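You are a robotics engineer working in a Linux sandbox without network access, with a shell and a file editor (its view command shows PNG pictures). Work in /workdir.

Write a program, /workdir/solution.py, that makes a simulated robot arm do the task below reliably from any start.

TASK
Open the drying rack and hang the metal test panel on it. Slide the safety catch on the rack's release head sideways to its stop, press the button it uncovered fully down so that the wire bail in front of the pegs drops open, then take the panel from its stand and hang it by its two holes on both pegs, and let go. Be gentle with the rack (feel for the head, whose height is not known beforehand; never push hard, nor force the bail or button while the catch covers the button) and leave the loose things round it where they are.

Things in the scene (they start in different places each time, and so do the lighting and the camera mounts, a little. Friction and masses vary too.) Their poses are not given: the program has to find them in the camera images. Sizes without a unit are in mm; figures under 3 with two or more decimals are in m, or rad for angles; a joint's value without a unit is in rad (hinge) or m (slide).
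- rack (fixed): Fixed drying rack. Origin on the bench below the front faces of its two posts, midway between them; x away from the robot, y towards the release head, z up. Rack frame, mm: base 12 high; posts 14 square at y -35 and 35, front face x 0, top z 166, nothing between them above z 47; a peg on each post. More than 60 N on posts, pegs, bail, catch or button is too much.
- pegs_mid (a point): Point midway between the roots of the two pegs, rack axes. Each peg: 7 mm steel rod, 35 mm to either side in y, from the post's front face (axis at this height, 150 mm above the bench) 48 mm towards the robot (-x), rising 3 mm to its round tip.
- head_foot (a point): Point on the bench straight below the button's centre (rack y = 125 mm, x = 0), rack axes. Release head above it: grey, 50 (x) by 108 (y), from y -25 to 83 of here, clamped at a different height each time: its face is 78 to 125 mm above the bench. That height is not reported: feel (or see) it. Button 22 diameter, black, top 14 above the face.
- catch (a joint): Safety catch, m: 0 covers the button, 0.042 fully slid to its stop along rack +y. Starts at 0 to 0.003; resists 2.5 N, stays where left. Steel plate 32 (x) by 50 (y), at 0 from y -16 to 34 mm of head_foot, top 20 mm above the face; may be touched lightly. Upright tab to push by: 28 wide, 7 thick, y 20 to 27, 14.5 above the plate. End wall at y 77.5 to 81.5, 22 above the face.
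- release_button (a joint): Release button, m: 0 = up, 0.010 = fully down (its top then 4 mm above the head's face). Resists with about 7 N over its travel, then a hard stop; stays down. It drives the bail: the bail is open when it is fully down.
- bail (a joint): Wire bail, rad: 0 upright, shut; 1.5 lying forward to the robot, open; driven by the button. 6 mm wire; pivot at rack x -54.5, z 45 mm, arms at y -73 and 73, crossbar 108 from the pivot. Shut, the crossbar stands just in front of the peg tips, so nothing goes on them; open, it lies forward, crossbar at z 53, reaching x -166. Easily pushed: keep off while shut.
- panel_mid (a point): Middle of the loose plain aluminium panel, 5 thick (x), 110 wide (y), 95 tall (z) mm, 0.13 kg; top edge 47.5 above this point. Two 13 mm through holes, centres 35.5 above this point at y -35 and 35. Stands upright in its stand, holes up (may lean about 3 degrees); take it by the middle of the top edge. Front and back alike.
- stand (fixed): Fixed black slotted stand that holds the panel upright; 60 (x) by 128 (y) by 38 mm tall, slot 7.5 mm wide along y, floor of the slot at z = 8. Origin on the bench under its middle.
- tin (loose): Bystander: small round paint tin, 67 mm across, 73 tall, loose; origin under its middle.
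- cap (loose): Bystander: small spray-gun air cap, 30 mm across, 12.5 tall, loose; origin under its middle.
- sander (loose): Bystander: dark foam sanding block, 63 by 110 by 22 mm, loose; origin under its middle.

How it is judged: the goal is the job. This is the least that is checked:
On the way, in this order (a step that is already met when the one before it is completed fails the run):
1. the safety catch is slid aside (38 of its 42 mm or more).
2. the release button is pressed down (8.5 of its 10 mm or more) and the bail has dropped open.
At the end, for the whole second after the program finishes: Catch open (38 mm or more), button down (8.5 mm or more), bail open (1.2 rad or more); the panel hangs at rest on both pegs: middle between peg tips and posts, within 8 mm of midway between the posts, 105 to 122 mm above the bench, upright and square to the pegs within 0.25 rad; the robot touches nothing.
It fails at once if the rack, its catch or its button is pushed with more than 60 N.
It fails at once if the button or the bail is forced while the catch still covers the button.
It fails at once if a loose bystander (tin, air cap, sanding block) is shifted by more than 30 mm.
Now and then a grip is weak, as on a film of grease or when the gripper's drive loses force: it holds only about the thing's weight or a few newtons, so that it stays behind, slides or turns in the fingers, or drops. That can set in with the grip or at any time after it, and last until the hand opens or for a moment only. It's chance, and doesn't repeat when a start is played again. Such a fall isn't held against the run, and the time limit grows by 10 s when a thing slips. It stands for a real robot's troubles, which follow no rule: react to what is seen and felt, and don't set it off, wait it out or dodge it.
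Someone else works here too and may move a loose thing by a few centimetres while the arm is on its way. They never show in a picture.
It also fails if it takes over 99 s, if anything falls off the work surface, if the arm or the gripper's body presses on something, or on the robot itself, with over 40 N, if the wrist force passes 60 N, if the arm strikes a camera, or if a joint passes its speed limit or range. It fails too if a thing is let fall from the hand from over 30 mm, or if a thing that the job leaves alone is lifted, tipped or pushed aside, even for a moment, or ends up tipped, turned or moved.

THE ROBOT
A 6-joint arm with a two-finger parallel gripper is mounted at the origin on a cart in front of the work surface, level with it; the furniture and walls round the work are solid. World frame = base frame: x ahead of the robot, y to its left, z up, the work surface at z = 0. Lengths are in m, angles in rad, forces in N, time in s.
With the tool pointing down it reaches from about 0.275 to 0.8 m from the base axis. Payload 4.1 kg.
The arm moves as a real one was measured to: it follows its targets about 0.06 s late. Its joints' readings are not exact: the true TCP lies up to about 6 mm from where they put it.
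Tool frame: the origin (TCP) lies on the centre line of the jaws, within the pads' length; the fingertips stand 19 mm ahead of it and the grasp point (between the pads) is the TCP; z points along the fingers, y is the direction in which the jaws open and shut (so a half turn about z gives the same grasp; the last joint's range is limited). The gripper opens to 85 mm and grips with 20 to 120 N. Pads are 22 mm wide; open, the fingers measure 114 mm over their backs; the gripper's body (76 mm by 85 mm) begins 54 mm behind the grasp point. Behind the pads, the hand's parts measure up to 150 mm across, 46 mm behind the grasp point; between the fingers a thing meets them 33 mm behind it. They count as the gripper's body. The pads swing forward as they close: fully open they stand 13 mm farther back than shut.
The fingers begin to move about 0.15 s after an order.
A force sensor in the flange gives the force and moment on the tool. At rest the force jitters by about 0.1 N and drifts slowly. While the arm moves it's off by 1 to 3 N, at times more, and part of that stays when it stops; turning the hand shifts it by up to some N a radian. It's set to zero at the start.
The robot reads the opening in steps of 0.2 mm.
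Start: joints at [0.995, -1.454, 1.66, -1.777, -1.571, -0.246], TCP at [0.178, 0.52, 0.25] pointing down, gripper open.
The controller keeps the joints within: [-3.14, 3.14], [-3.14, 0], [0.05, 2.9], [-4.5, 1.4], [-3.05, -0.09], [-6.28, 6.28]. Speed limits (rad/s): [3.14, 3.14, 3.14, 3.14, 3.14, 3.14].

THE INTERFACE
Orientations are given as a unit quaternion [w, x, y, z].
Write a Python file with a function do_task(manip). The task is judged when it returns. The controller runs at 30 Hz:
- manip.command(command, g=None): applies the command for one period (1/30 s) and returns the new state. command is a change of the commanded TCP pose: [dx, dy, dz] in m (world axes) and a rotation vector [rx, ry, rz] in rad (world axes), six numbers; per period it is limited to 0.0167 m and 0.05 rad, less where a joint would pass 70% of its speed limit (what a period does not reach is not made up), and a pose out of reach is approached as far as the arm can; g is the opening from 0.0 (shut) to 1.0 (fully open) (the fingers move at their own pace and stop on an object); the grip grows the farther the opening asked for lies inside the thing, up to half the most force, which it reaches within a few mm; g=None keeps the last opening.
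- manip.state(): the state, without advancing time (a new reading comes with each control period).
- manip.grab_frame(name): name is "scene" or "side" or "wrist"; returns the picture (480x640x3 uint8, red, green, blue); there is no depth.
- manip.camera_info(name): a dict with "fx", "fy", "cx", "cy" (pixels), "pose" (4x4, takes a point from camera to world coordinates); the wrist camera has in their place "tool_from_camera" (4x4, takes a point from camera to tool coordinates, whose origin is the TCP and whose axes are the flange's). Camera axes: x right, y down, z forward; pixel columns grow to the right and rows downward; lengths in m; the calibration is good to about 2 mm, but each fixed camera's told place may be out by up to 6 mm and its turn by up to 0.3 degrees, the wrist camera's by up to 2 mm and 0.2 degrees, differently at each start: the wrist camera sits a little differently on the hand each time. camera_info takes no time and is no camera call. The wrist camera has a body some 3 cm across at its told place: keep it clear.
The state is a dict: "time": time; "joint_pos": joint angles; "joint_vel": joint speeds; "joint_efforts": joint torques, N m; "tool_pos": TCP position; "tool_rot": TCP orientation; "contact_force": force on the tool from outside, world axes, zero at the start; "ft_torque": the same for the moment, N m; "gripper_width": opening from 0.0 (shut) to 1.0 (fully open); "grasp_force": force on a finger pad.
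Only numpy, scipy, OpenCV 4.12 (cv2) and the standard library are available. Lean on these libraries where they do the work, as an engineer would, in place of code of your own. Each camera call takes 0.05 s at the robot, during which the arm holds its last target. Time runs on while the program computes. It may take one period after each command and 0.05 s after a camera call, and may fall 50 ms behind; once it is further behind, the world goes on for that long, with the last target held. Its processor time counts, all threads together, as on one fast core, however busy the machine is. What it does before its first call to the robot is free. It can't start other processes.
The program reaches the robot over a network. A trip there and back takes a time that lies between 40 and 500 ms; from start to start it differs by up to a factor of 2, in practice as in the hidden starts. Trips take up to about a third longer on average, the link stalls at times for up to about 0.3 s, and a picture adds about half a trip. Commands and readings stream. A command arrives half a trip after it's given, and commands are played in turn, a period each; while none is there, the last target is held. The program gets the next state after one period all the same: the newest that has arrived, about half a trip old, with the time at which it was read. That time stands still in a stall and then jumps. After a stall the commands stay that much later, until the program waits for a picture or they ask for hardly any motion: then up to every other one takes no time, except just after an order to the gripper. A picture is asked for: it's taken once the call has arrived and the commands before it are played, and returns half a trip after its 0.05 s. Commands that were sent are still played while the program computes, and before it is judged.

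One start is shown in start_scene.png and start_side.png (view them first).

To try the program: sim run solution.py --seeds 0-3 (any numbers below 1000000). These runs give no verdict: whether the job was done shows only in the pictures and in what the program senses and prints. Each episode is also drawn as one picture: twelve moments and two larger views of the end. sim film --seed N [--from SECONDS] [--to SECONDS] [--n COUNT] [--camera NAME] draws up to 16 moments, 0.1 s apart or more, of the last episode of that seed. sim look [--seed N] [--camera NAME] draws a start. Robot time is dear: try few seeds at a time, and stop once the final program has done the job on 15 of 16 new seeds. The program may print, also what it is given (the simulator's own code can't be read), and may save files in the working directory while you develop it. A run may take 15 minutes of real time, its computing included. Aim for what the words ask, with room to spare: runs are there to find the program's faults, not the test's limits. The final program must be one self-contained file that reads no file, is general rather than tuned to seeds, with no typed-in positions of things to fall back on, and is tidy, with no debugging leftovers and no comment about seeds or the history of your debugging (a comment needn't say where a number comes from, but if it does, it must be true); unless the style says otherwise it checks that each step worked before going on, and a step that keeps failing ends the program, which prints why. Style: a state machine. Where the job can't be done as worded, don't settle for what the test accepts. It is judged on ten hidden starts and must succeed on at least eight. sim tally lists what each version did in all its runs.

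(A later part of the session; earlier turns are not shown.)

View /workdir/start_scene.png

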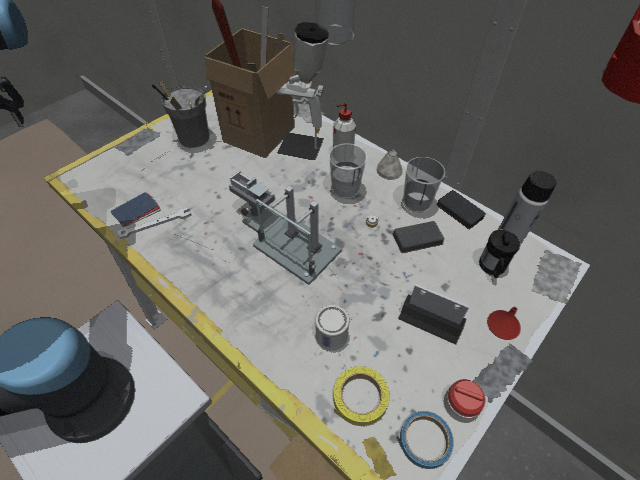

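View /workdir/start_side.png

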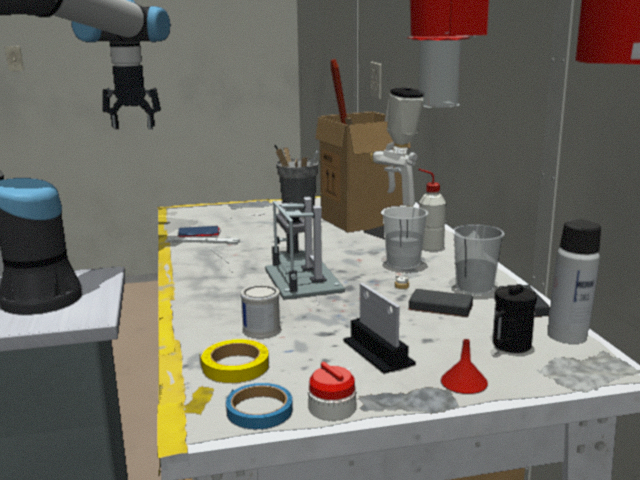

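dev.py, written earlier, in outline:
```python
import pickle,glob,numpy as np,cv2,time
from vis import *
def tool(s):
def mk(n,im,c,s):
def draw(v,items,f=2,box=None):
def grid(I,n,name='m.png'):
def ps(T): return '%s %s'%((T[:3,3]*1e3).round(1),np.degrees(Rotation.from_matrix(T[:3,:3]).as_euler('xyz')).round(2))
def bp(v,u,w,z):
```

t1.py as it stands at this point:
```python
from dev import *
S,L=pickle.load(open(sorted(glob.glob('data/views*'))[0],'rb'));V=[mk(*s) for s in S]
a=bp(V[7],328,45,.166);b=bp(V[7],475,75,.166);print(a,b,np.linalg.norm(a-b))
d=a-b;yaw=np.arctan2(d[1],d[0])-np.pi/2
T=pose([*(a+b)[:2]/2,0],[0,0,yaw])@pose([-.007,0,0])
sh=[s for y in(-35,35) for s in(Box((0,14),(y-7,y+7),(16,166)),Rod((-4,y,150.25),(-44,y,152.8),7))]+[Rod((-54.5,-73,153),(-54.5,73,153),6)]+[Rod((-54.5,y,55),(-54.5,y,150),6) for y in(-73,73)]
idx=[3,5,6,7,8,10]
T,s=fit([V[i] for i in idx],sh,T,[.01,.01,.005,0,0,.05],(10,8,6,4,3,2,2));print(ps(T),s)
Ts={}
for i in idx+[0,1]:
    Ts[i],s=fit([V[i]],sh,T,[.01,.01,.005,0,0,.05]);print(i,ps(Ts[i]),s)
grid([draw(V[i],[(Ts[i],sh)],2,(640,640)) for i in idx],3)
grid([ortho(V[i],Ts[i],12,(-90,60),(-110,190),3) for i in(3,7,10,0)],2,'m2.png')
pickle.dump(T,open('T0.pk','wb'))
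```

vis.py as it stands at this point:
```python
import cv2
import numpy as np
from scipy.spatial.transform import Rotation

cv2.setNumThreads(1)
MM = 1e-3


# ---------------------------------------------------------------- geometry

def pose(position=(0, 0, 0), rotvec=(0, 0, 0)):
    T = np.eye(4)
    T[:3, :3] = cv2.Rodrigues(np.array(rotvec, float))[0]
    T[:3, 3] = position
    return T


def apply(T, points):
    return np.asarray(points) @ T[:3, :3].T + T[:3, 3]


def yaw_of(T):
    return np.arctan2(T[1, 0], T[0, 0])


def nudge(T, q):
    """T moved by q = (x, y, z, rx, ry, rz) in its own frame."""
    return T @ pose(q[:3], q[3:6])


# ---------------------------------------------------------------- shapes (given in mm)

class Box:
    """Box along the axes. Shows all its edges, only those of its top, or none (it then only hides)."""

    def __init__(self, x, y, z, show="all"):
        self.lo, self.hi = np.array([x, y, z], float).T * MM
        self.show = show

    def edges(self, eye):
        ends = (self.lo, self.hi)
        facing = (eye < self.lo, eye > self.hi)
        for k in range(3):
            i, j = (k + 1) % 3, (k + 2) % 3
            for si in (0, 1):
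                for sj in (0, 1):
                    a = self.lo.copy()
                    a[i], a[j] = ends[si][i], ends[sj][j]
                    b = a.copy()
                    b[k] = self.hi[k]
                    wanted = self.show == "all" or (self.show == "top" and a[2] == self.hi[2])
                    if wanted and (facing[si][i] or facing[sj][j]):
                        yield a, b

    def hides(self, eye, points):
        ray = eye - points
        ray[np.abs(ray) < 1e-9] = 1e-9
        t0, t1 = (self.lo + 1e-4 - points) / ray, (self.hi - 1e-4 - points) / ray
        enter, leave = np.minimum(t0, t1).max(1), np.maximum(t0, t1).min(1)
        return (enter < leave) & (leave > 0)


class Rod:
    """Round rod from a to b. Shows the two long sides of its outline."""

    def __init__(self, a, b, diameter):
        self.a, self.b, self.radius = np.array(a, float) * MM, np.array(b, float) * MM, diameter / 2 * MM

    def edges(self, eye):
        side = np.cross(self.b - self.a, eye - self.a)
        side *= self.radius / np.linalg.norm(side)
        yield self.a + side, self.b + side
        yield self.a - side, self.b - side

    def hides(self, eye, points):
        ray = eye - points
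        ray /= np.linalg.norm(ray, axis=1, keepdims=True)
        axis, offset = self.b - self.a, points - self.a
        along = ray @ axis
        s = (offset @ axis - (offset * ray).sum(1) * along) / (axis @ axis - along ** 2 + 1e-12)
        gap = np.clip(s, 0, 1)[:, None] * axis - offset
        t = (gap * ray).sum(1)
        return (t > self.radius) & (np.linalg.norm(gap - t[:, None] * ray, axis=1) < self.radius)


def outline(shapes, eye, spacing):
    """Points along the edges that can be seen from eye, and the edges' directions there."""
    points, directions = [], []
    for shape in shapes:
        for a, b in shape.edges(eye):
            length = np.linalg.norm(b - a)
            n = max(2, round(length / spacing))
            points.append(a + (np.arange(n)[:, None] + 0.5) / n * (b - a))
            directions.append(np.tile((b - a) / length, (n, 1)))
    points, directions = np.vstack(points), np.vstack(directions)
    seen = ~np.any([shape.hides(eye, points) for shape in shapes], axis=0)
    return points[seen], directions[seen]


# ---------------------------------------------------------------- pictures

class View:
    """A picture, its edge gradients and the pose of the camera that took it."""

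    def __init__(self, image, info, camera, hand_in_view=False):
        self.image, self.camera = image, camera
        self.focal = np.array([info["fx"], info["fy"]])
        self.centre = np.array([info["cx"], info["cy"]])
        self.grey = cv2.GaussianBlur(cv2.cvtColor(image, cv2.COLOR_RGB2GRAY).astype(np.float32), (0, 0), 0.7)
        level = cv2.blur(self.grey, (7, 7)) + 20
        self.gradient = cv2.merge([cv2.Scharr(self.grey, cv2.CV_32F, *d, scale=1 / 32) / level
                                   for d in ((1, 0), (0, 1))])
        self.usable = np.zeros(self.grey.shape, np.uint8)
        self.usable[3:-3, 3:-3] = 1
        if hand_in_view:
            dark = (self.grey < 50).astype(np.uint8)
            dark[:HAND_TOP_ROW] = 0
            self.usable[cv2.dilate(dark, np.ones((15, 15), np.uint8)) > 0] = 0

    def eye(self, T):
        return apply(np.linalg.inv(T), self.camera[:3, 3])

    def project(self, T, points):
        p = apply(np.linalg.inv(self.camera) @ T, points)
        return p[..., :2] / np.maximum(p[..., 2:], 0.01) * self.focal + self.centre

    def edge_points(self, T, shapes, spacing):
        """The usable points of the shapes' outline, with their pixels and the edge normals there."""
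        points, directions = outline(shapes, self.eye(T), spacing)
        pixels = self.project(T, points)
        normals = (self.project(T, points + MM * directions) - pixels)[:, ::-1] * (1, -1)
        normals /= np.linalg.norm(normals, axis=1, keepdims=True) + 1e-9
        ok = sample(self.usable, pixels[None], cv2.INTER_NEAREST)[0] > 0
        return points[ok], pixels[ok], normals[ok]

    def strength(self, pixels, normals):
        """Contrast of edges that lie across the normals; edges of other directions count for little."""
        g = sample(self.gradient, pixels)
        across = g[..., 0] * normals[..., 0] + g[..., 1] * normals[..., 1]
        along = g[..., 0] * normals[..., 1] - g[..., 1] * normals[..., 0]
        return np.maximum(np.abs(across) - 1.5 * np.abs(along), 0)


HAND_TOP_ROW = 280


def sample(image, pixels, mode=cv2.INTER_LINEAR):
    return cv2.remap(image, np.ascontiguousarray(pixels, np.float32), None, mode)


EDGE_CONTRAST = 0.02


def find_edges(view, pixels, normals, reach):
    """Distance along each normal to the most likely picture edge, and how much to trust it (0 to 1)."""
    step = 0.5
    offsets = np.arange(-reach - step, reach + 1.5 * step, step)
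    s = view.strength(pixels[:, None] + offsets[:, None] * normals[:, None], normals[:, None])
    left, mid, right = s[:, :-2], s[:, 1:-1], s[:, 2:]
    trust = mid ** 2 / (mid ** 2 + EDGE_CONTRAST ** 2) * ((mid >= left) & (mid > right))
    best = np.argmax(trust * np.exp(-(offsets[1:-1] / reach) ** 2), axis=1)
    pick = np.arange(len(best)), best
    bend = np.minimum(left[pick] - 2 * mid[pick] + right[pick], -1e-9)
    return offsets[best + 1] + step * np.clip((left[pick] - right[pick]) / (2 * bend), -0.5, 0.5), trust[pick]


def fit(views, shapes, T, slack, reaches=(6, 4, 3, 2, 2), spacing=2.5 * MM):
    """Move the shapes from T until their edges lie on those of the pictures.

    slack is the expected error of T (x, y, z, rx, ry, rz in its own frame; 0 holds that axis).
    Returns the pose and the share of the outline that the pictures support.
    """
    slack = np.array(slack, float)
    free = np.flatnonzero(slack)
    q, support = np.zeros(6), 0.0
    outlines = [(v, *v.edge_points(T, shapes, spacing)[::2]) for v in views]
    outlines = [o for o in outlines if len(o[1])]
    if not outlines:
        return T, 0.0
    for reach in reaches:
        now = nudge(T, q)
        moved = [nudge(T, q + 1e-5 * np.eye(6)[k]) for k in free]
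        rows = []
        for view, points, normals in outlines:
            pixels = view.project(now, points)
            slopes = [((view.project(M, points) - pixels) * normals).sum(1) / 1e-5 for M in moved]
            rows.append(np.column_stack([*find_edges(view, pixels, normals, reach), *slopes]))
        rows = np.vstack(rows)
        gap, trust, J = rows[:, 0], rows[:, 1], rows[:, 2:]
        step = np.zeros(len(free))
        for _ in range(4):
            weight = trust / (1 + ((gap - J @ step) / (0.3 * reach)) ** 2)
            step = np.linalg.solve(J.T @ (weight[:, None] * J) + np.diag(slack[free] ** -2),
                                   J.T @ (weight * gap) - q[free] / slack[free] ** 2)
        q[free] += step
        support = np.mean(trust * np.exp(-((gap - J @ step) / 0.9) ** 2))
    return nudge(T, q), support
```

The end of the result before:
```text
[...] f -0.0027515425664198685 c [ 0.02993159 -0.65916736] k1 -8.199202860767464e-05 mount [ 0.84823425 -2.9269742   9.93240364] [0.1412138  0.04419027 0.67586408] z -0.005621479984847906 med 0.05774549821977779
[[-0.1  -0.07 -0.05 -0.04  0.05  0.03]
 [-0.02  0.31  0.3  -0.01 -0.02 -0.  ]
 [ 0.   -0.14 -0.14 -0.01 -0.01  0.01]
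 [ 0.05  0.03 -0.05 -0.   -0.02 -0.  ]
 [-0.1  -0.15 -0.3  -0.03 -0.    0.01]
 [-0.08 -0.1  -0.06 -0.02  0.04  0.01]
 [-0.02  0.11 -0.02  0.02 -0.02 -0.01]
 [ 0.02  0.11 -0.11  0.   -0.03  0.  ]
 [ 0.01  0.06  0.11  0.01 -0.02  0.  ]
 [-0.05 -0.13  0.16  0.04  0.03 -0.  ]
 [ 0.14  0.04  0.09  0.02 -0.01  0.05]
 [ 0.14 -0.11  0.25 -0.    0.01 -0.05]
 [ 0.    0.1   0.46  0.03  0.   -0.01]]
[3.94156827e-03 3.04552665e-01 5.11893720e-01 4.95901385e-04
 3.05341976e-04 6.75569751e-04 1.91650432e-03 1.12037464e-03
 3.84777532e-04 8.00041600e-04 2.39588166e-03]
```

```bash
cd /workdir; cat >> vis.py <<'E'


def search(view, shapes, xs, ys, yaws, count, blur):
    """The best few poses on the bench out of a grid, by how much of the outline lies on picture edges."""
    bins = 12
    maps = np.empty((bins, *view.grey.shape), np.float32)
    gx, gy = cv2.split(view.gradient)
    for k in range(bins):
        c, s = np.float32(np.cos(k * np.pi / bins)), np.float32(np.sin(k * np.pi / bins))
        strength = np.clip(np.abs(gx * c + gy * s) - 2 * np.abs(gx * s - gy * c), 0, 3 * EDGE_CONTRAST)
        strength = cv2.GaussianBlur(cv2.dilate(strength, np.ones((3, 3))), (0, 0), blur)
        maps[k] = (strength - 0.5 * cv2.blur(strength, (21, 21))) * view.usable
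    places = np.array([(x, y, 0) for x in xs for y in ys])
    to_camera = np.linalg.inv(view.camera)
    origins = apply(to_camera, places).astype(np.float32).T[:, :, None]
    height, width = view.grey.shape
    scores = []
    for yaw in yaws:
        T = pose(places.mean(0), (0, 0, yaw))
        points, directions = outline(shapes, view.eye(T), 20 * MM)
        turn = (to_camera @ T)[:3, :3]
        x, y, z = origins + (turn @ points.T).astype(np.float32)[:, None]
        dx, dy, dz = (turn @ directions.T).astype(np.float32)
        x, y = x / z, y / z
        k = np.rint(np.arctan2(x * dz - dx, dy - y * dz) * (bins / np.pi)).astype(np.int32) % bins
        u = np.clip(x * float(view.focal[0]) + float(view.centre[0] + 0.5), 0, width - 1).astype(np.int32)
        v = np.clip(y * float(view.focal[1]) + float(view.centre[1] + 0.5), 0, height - 1).astype(np.int32)
        scores.append(maps.take((k * height + v) * width + u).mean(1))
    scores = np.reshape(scores, (len(yaws), len(xs), len(ys)))
    peaks = np.argwhere(scores == maximum_filter(scores, 3))
    peaks = peaks[np.argsort(-scores[tuple(peaks.T)])[:count]]
    return [pose((xs[i], ys[j], 0), (0, 0, yaws[k])) for k, i, j in peaks]


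def bench_point(view, camera, pixels):
    rays = np.column_stack([(pixels - view.centre) / view.focal, np.ones(len(pixels))]) @ camera[:3, :3].T
    return camera[:2, 3] - rays[:, :2] * camera[2, 3] / rays[:, 2:]


def hand_error(a, b, mount):
    """From the bench's stains in two wrist views: the hand's true turn and height against the readings."""
    sift = cv2.SIFT_create(contrastThreshold=0.012)
    (keys_a, marks_a), (keys_b, marks_b) = (
        sift.detectAndCompute(cv2.cvtColor(v.image, cv2.COLOR_RGB2GRAY), v.usable) for v in (a, b))
    if min(len(keys_a), len(keys_b)) < 20:
        return None
    pairs = np.array([(keys_a[m.queryIdx].pt, keys_b[m.trainIdx].pt)
                      for m, other in cv2.BFMatcher().knnMatch(marks_a, marks_b, k=2)
                      if m.distance < 0.75 * other.distance]).reshape(-1, 2, 2)

    def misfit(q):
        up, turn = pose((0, 0, q[3])), np.linalg.inv(mount) @ pose(rotvec=q[:3]) @ mount
        return (bench_point(a, up @ a.camera @ turn, pairs[:, 0])
                - bench_point(b, up @ b.camera @ turn, pairs[:, 1])) / (0.3 * MM)

    q = np.zeros(4)
    for gate, scale in ((20, 2.0), (4, 0.7), (2, 0.7)):
        pairs = pairs[np.linalg.norm(misfit(q), axis=1) < gate]
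        if len(pairs) < 20:
            return None
        q = least_squares(lambda p: misfit(p).ravel(), q, loss="cauchy", f_scale=scale, x_scale=0.005).x
    return pose(rotvec=q[:3]), q[3], len(pairs)


# ---------------------------------------------------------------- the things

RACK = [Box((-78, 46), (-88, 88), (0, 12), "top"), Box((-40, 39), (88, 160), (0, 12), "top"),
        Box((3, 11), (-28, 28), (37, 47), None)]
for y in (-35, 35):
    RACK += [Box((0, 14), (y - 7, y + 7), (15, 166)), Box((-8, 22), (y - 13, y + 13), (12, 15), "top"),
             Rod((-4, y, 150.25), (-44, y, 152.8), 7), Box((-2.5, 0), (y - 7.5, y + 7.5), (143, 157), None)]


def bail(angle):
    x, z = -54.5 - 108 * np.sin(angle), 45 + 108 * np.cos(angle)
    return [Rod((x, -73, z), (x, 73, z), 6)] + [Rod((-54.5, y, 45), (x, y, z), 6) for y in (-73, 73)]


STAND = [Box((-30, 30), (-64, 64), (0, 8)), Box((-16, 16), (-64, 64), (8, 38))]
PANEL = [Box((-2.5, 2.5), (-55, 55), (-47.5, 47.5))]
STAND_WITH_PANEL = STAND + [Box((-2.5, 2.5), (-55, 55), (38, 103))]
E
sed -i 's/^from scipy.spatial/from scipy.ndimage import maximum_filter\nfrom scipy.optimize import least_squares\nfrom scipy.spatial/' vis.py
cat > t3.py <<'E'
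from dev import *
S,L=pickle.load(open(sorted(glob.glob('data/views*'))[0],'rb'));V=[mk(*s) for s in S]
M=S[2][2]['tool_from_camera']
for i,j in[(3,4),(3,5),(4,5),(5,6),(4,6),(8,9),(11,12),(2,3)]:
    t=time.time();r=hand_error(V[i],V[j],M)
    if r:print(i,j,ps(r[0]),r[1:],time.time()-t)
C,dz,_=hand_error(V[4],V[5],M)
for i in range(2,15): V[i].camera=pose((0,0,dz))@tool(S[i][3])@C@M
T=pickle.load(open('T0.pk','rb'));T[2,3]=0
sh=RACK+bail(0)
T,s=fit([V[i] for i in(3,4,5,6)],sh,T,[.01,.01,0,0,0,.05]);print(ps(T),s)
for i in(3,4,5,6,7,8,10):
    Ti,s=fit([V[i]],sh,T,[.01,.01,0,0,0,.05]);print(i,ps(Ti),s,end=' ')
    Ti,s=fit([V[i]],sh,T,[.01,.01,0.005,0,0,.05]);print(ps(Ti),s)
head=[Box((-16,16),(-16,34),(18,20),'top'),Box((-18,18),(77.5,81.5),(0,22),'top')]
R=[fit([V[i] for i in(3,4,6)],head,T@pose((0,.125,h)),[0,.002,.003,0,0,0]) for h in np.arange(.076,.128,.004)]
for H,s in R:print(ps(np.linalg.inv(T)@H),s)
H=max(R,key=lambda r:r[1])[0]
P=pose(bp(V[13],160,110,.103)*[1,1,0],(0,0,.3))
c=search(V[0],STAND_WITH_PANEL,np.arange(.4,.7,.008),np.arange(-.5,-.2,.008),np.arange(-.8,.81,.1),3,1.)
P,s=fit([V[i] for i in (11,13,14)],STAND_WITH_PANEL,c[0],[.01,.01,0,0,0,.05],(15,10,6,4,3,2));print(ps(P),s)
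grid([ortho(V[i],H,z,(-50,50),(-50,100),4) for z in(0,18,20) for i in(4,6,9)]+[ortho(V[i],P,z,(-50,50),(-75,75),4) for z in(8,38) for i in(11,13,14)],3)
E
python3 t3.py
```

View /workdir/m.png

```text
3 4 [0. 0. 0.] [-0.24  0.02  0.94] (np.float64(-0.0036218471583048025), 220) 0.1817636489868164
3 5 [0. 0. 0.] [-0.31  0.09  0.28] (np.float64(-0.003419479128340483), 254) 0.16230463981628418
4 5 [0. 0. 0.] [-0.28  0.07  0.71] (np.float64(-0.003837176113311505), 143) 0.15468335151672363
5 6 [0. 0. 0.] [-0.29 -0.03  0.68] (np.float64(-0.003419428099597519), 162) 0.15575170516967773
4 6 [0. 0. 0.] [-0.34  0.24  0.84] (np.float64(-0.0036430036486848638), 239) 0.15354013442993164
8 9 [0. 0. 0.] [-0.15  0.09  0.73] (np.float64(-0.003897806405135697), 181) 0.15104317665100098
11 12 [0. 0. 0.] [-0.06  0.15  0.62] (np.float64(-0.0033621499856736027), 30) 0.13531708717346191
2 3 [0. 0. 0.] [-0.34  0.13  0.67] (np.float64(-0.004530035068876038), 68) 0.1630234718322754
[543.6 -60.2   0. ] [  0.     0.   -10.82] 0.3376590096489946
3 [543.7 -61.1   0. ] [  0.     0.   -10.66] 0.3565336955521213 [543.7 -61.2  -3.8] [  0.     0.   -10.67] 0.383154935837834
4 [543.5 -61.1   0. ] [  0.     0.   -10.88] 0.3400577559651026 [543.8 -61.6  -4.2] [  0.     0.   -10.58] 0.3642806583920772
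5 [543.8 -59.9   0. ] [  0.     0.   -10.72] 0.38095179830122966 [543.9 -60.   -1.3] [  0.     0.   -10.62] 0.38721236885005644
6 [543.6 -60.8   0. ] [  0.     0.   -11.06] 0.39963856091636707 [544.1 -61.5  -4.1] [  0.     0.   -11.03] 0.42290481815142783
7 [543.5 -59.2   0. ] [  0.    0.  -10.7] 0.3607993184985465 [543.3 -59.4  -4.8] [  0.     0.   -10.73] 0.41446231015883567
8 [544.9 -58.4   0. ] [  0.     0.   -10.47] 0.36905319639553413 [544.9 -58.6  -1.1] [  0.     0.   -10.54] 0.366394821049488
10 [544.8 -59.1   0. ] [  0.    0.  -10.4] 0.390578388202485 [545.1 -59.4  -1.3] [  0.     0.   -10.67] 0.3962953640927423
[  0.  124.4  86.8] [ 0.  0. -0.] 0.190931685693833
[  0.  124.2  87.5] [ 0.  0. -0.] 0.19299949209106348
[  0.  124.2  87.7] [ 0.  0. -0.] 0.19705274158012132
[  0.  125.2  89.2] [ 0.  0. -0.] 0.22083341968400927
[  0.  125.1  89.4] [ 0.  0. -0.] 0.22104666990266966
[  0.  124.9 104. ] [ 0.  0. -0.] 0.4360132848582266
[  0.  124.9 104. ] [ 0.  0. -0.] 0.4363540226951936
[  0.  124.9 104. ] [ 0.  0. -0.] 0.4408974237195347
[  0. 125. 104.] [ 0.  0. -0.] 0.44448190048516545
[  0.  123.7 110.6] [ 0.  0. -0.] 0.275199772447171
[  0.  126.7 110.3] [ 0.  0. -0.] 0.2521298115946961
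[  0.  125.7 110.7] [ 0.  0. -0.] 0.21523817659825714
[  0.  124.1 121.1] [ 0.  0. -0.] 0.13717920716350368
[ 552.3 -346.9    0. ] [0.   0.   5.39] 0.1631227419197672
```

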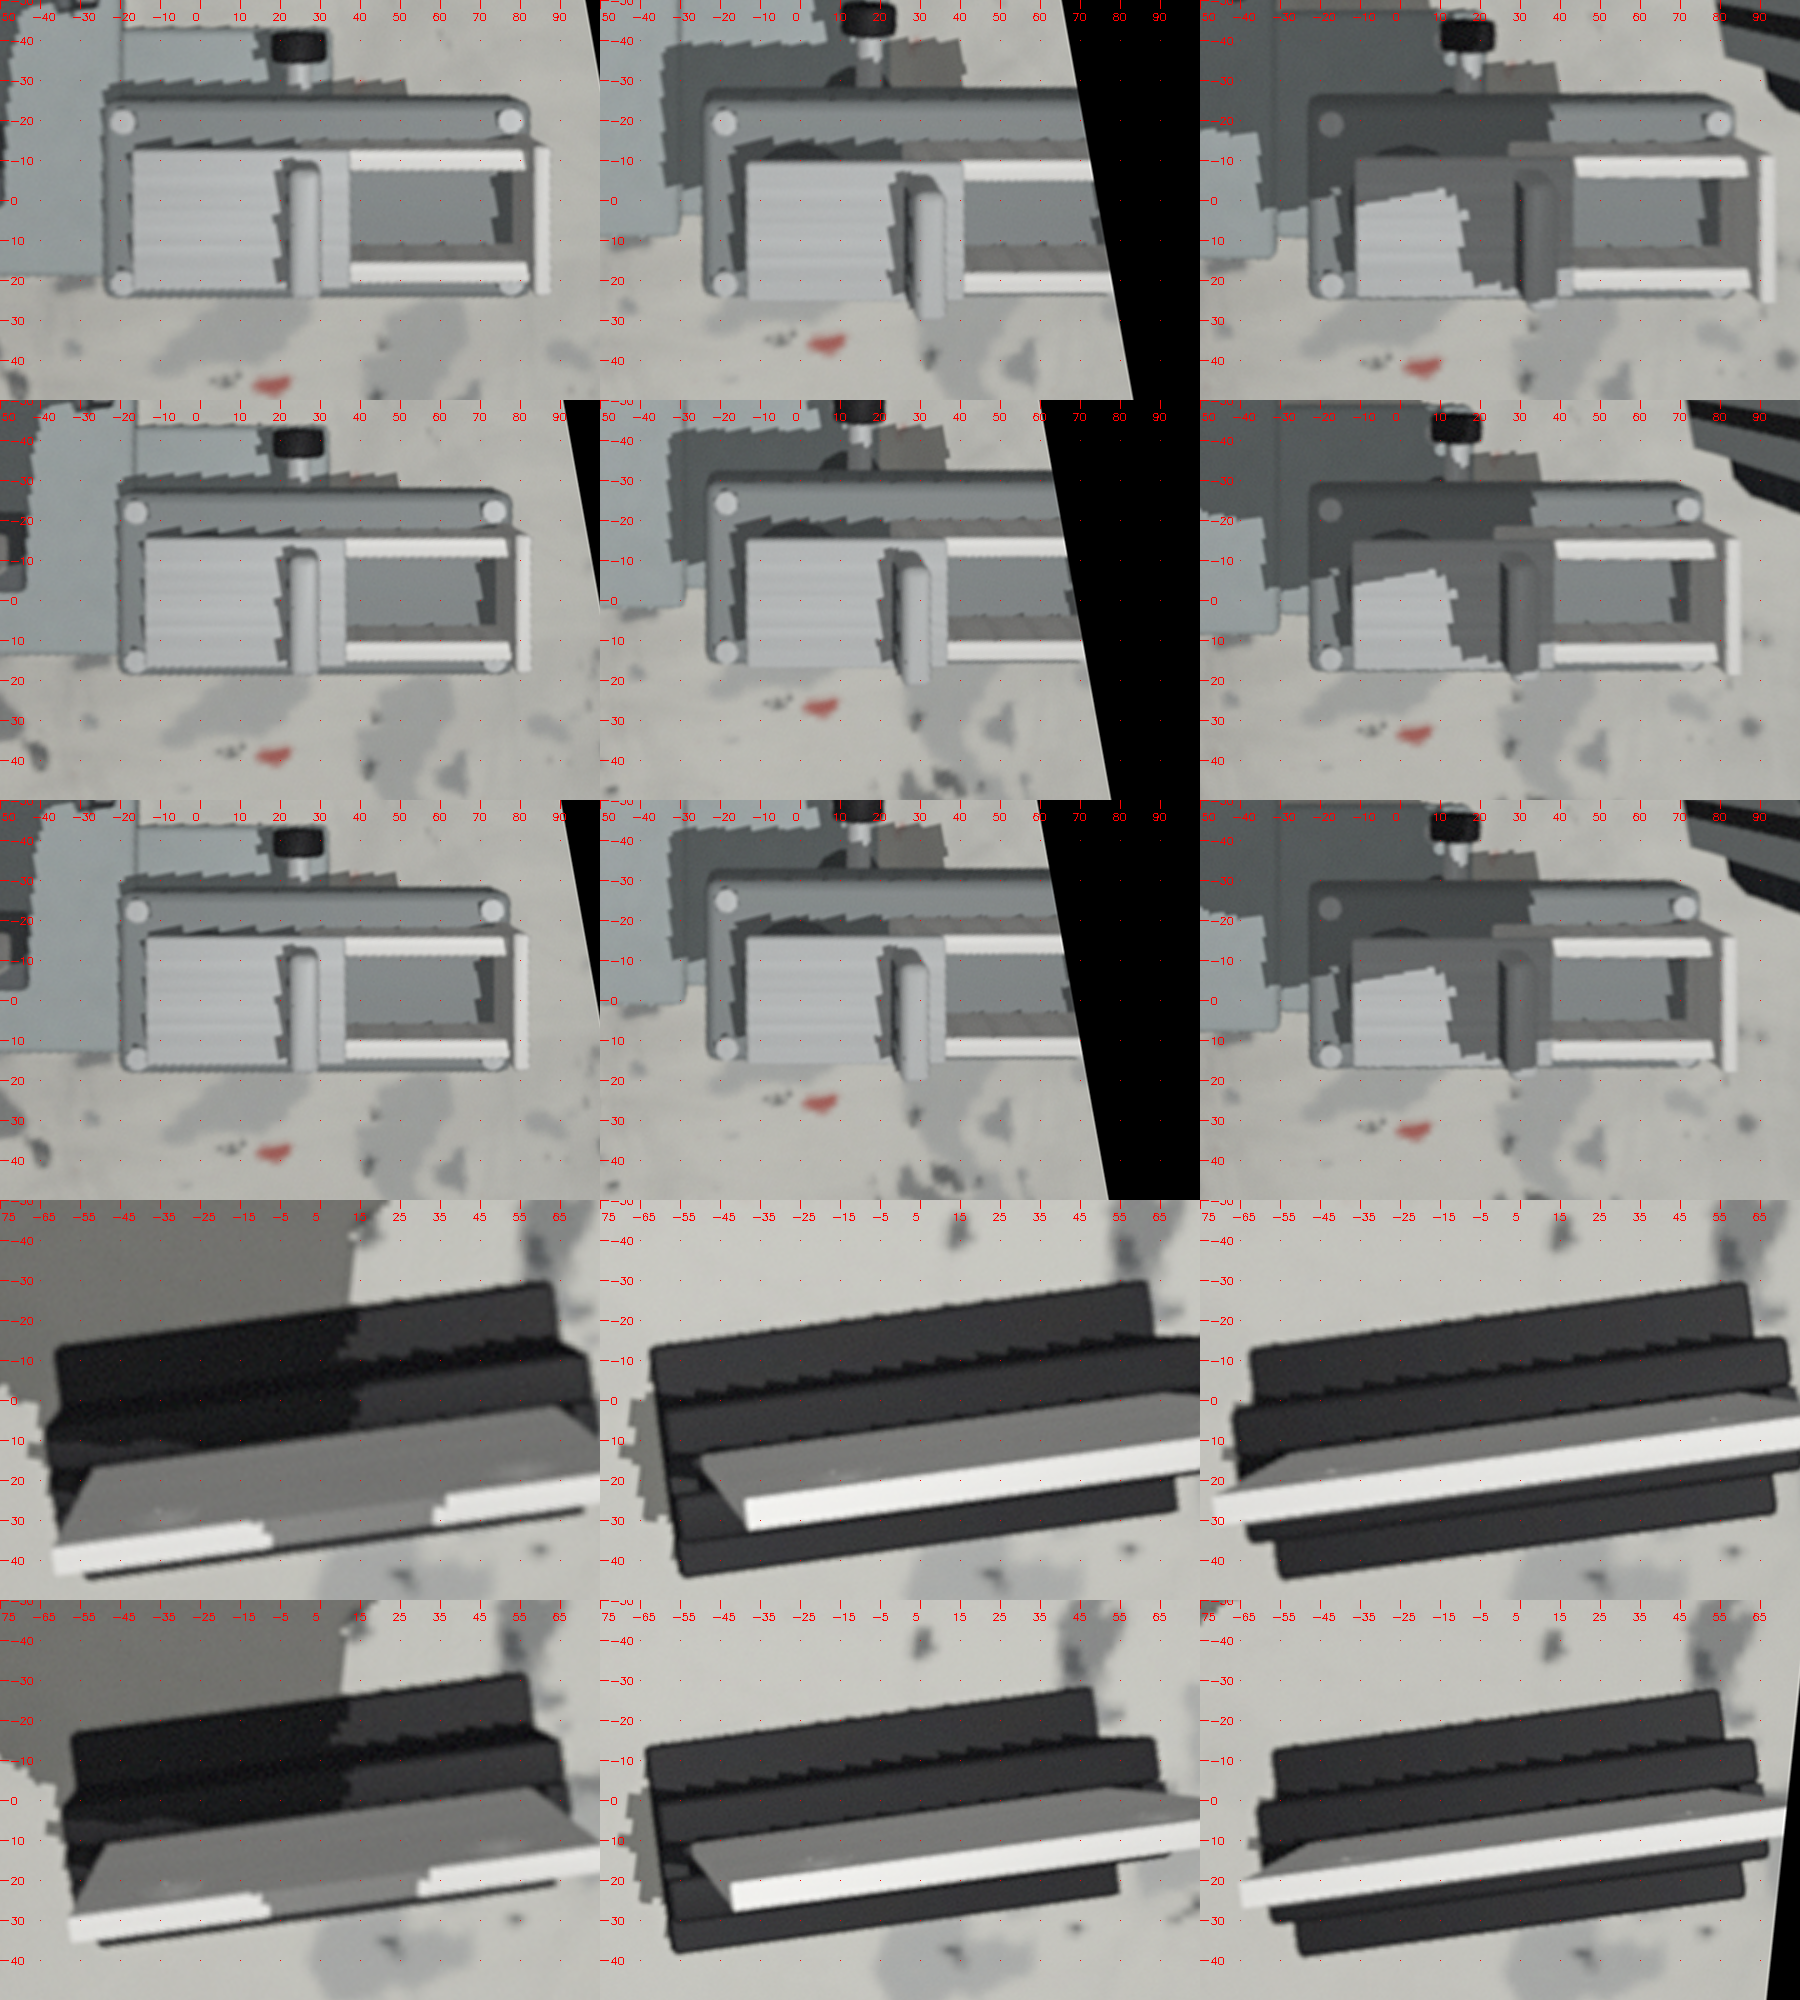

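```bash
cd /workdir; sed -i 's/Box((-16, 16), (-64, 64), (8, 38))/Box((-14, 14), (-64, 64), (8, 38))/' vis.py
cat > t4.py <<'E'
from dev import *
I=[]
for f in sorted(glob.glob('data/start*')):
    d=pickle.load(open(f,'rb'));v=mk('scene',*d['scene'],0);items=[]
    for sh,ys in((RACK+bail(0),(-.35,.35)),(STAND_WITH_PANEL,(-.55,.55))):
        t=time.process_time();c=search(v,sh,np.arange(.35,.72,.007),np.arange(*ys,.007),np.arange(-.7,.71,.1),8,1.);t1=time.process_time()
        R=[fit([v],sh,T,[.01,.01,0,0,0,.1],(4,3,2,2),.005) for T in c]
        T,s=max(R,key=lambda r:r[1]);print(ps(T),np.round([r[1] for r in R],2),round(t1-t,2),round(time.process_time()-t1,2));items.append((T,sh))
    I.append(draw(v,items,2,(640,450)))
grid(I,3)
E
python3 t4.py
cat > t5.py <<'E'
from dev import *
S,L=pickle.load(open(sorted(glob.glob('data/views*'))[0],'rb'));V=[mk(*s) for s in S]
M=S[2][2]['tool_from_camera']
C,dz,_=hand_error(V[4],V[5],M)
for i in range(2,15): V[i].camera=pose((0,0,dz))@tool(S[i][3])@C@M
T=pickle.load(open('T0.pk','rb'));T[2,3]=0
sh=RACK+bail(0)
idx=(3,4,5,6)
T,s=fit([V[i] for i in idx],sh,T,[.01,.01,0,0,0,.05]);print(ps(T),s)
T2,s=fit([V[i] for i in idx],sh,T,[.01,.01,0.01,0,0,.05]);print(ps(T2),s)
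grid([draw(V[i],[(T,sh)],4,(900,1000)) for i in idx],2,'m2.png')
E
python3 t5.py
```

View /workdir/m.png

View /workdir/m2.png

```text
[545.2 -62.1   0. ] [  0.     0.   -11.29] [0.46 0.2  0.21 0.2  0.21 0.22 0.19 0.21] 0.22 0.03
[ 554.2 -347.8    0. ] [ 0.    0.   12.24] [0.53 0.28 0.25 0.25 0.19 0.26 0.24 0.23] 0.14 0.02
[538.9   6.    0. ] [0.   0.   9.98] [0.44 0.27 0.24 0.22 0.2  0.22 0.19 0.22] 0.14 0.03
[ 532.5 -346.     0. ] [ 0.    0.   10.38] [0.58 0.26 0.24 0.2  0.28 0.31 0.2  0.19] 0.13 0.02
[515.9 -54.8   0. ] [ 0.    0.   -9.44] [0.45 0.22 0.2  0.21 0.22 0.21 0.21 0.18] 0.15 0.03
[ 499.1 -363.6    0. ] [0.   0.   2.38] [0.59 0.18 0.22 0.26 0.25 0.25 0.26 0.25] 0.12 0.02
[505.8 -66.7   0. ] [0.   0.   4.33] [0.39 0.2  0.24 0.15 0.2  0.21 0.2  0.21] 0.14 0.03
[ 512.  -331.2    0. ] [ 0.    0.   -3.89] [0.6  0.28 0.28 0.3  0.21 0.26 0.25 0.25] 0.12 0.02
[562.9 -36.9   0. ] [ 0.    0.   -9.39] [0.48 0.21 0.2  0.24 0.22 0.19 0.18 0.22] 0.14 0.03
[ 509.3 -320.1    0. ] [ 0.    0.   16.21] [0.54 0.26 0.2  0.35 0.22 0.28 0.29 0.24] 0.13 0.02
[552.8 -12.9   0. ] [ 0.    0.   -4.63] [0.45 0.25 0.17 0.25 0.23 0.19 0.23 0.17] 0.14 0.03
[ 504.5 -385.9    0. ] [0.  0.  6.4] [0.61 0.25 0.27 0.22 0.26 0.27 0.22 0.29] 0.13 0.02
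[540.8 -53.1   0. ] [ 0.    0.   -0.77] [0.37 0.25 0.21 0.19 0.18 0.21 0.18 0.2 ] 0.15 0.03
[ 529.3 -333.8    0. ] [  0.    0.  -17.4] [0.44 0.29 0.23 0.24 0.21 0.22 0.2  0.2 ] 0.13 0.02
[5.413e+02 2.000e-01 0.000e+00] [ 0.    0.   -6.33] [0.47 0.25 0.2  0.24 0.23 0.19 0.17 0.24] 0.15 0.03
[ 559.7 -326.6    0. ] [ 0.    0.   -8.03] [0.54 0.29 0.28 0.18 0.22 0.27 0.25 0.24] 0.13 0.02
[524.3   4.5   0. ] [0.   0.   7.14] [0.45 0.26 0.23 0.22 0.22 0.19 0.22 0.16] 0.15 0.03
[ 534.4 -383.1    0. ] [  0.     0.   -10.29] [0.55 0.23 0.24 0.28 0.27 0.23 0.23 0.17] 0.13 0.02
[572.1 -62.9   0. ] [ 0.    0.   -7.77] [0.48 0.23 0.25 0.19 0.19 0.23 0.17 0.17] 0.18 0.03
[ 568.4 -352.5    0. ] [ 0.    0.   12.82] [0.49 0.2  0.19 0.23 0.25 0.15 0.23 0.21] 0.13 0.02
[560.3 -55.2   0. ] [0.   0.   6.55] [0.46 0.25 0.23 0.18 0.17 0.17 0.21 0.18] 0.16 0.03
[ 569.1 -384.9    0. ] [ 0.    0.   -0.67] [0.56 0.31 0.27 0.24 0.24 0.25 0.27 0.28] 0.14 0.02
[503.6 -41.    0. ] [  0.     0.   -10.58] [0.46 0.21 0.2  0.22 0.27 0.23 0.21 0.2 ] 0.15 0.03
[ 504.  -315.9    0. ] [ 0.    0.   -5.15] [0.5  0.2  0.29 0.22 0.26 0.22 0.23 0.15] 0.13 0.02
[543.6 -60.2   0. ] [  0.     0.   -10.82] 0.3376590096489946
[543.8 -61.   -3. ] [  0.     0.   -10.75] 0.3702764446996855
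```

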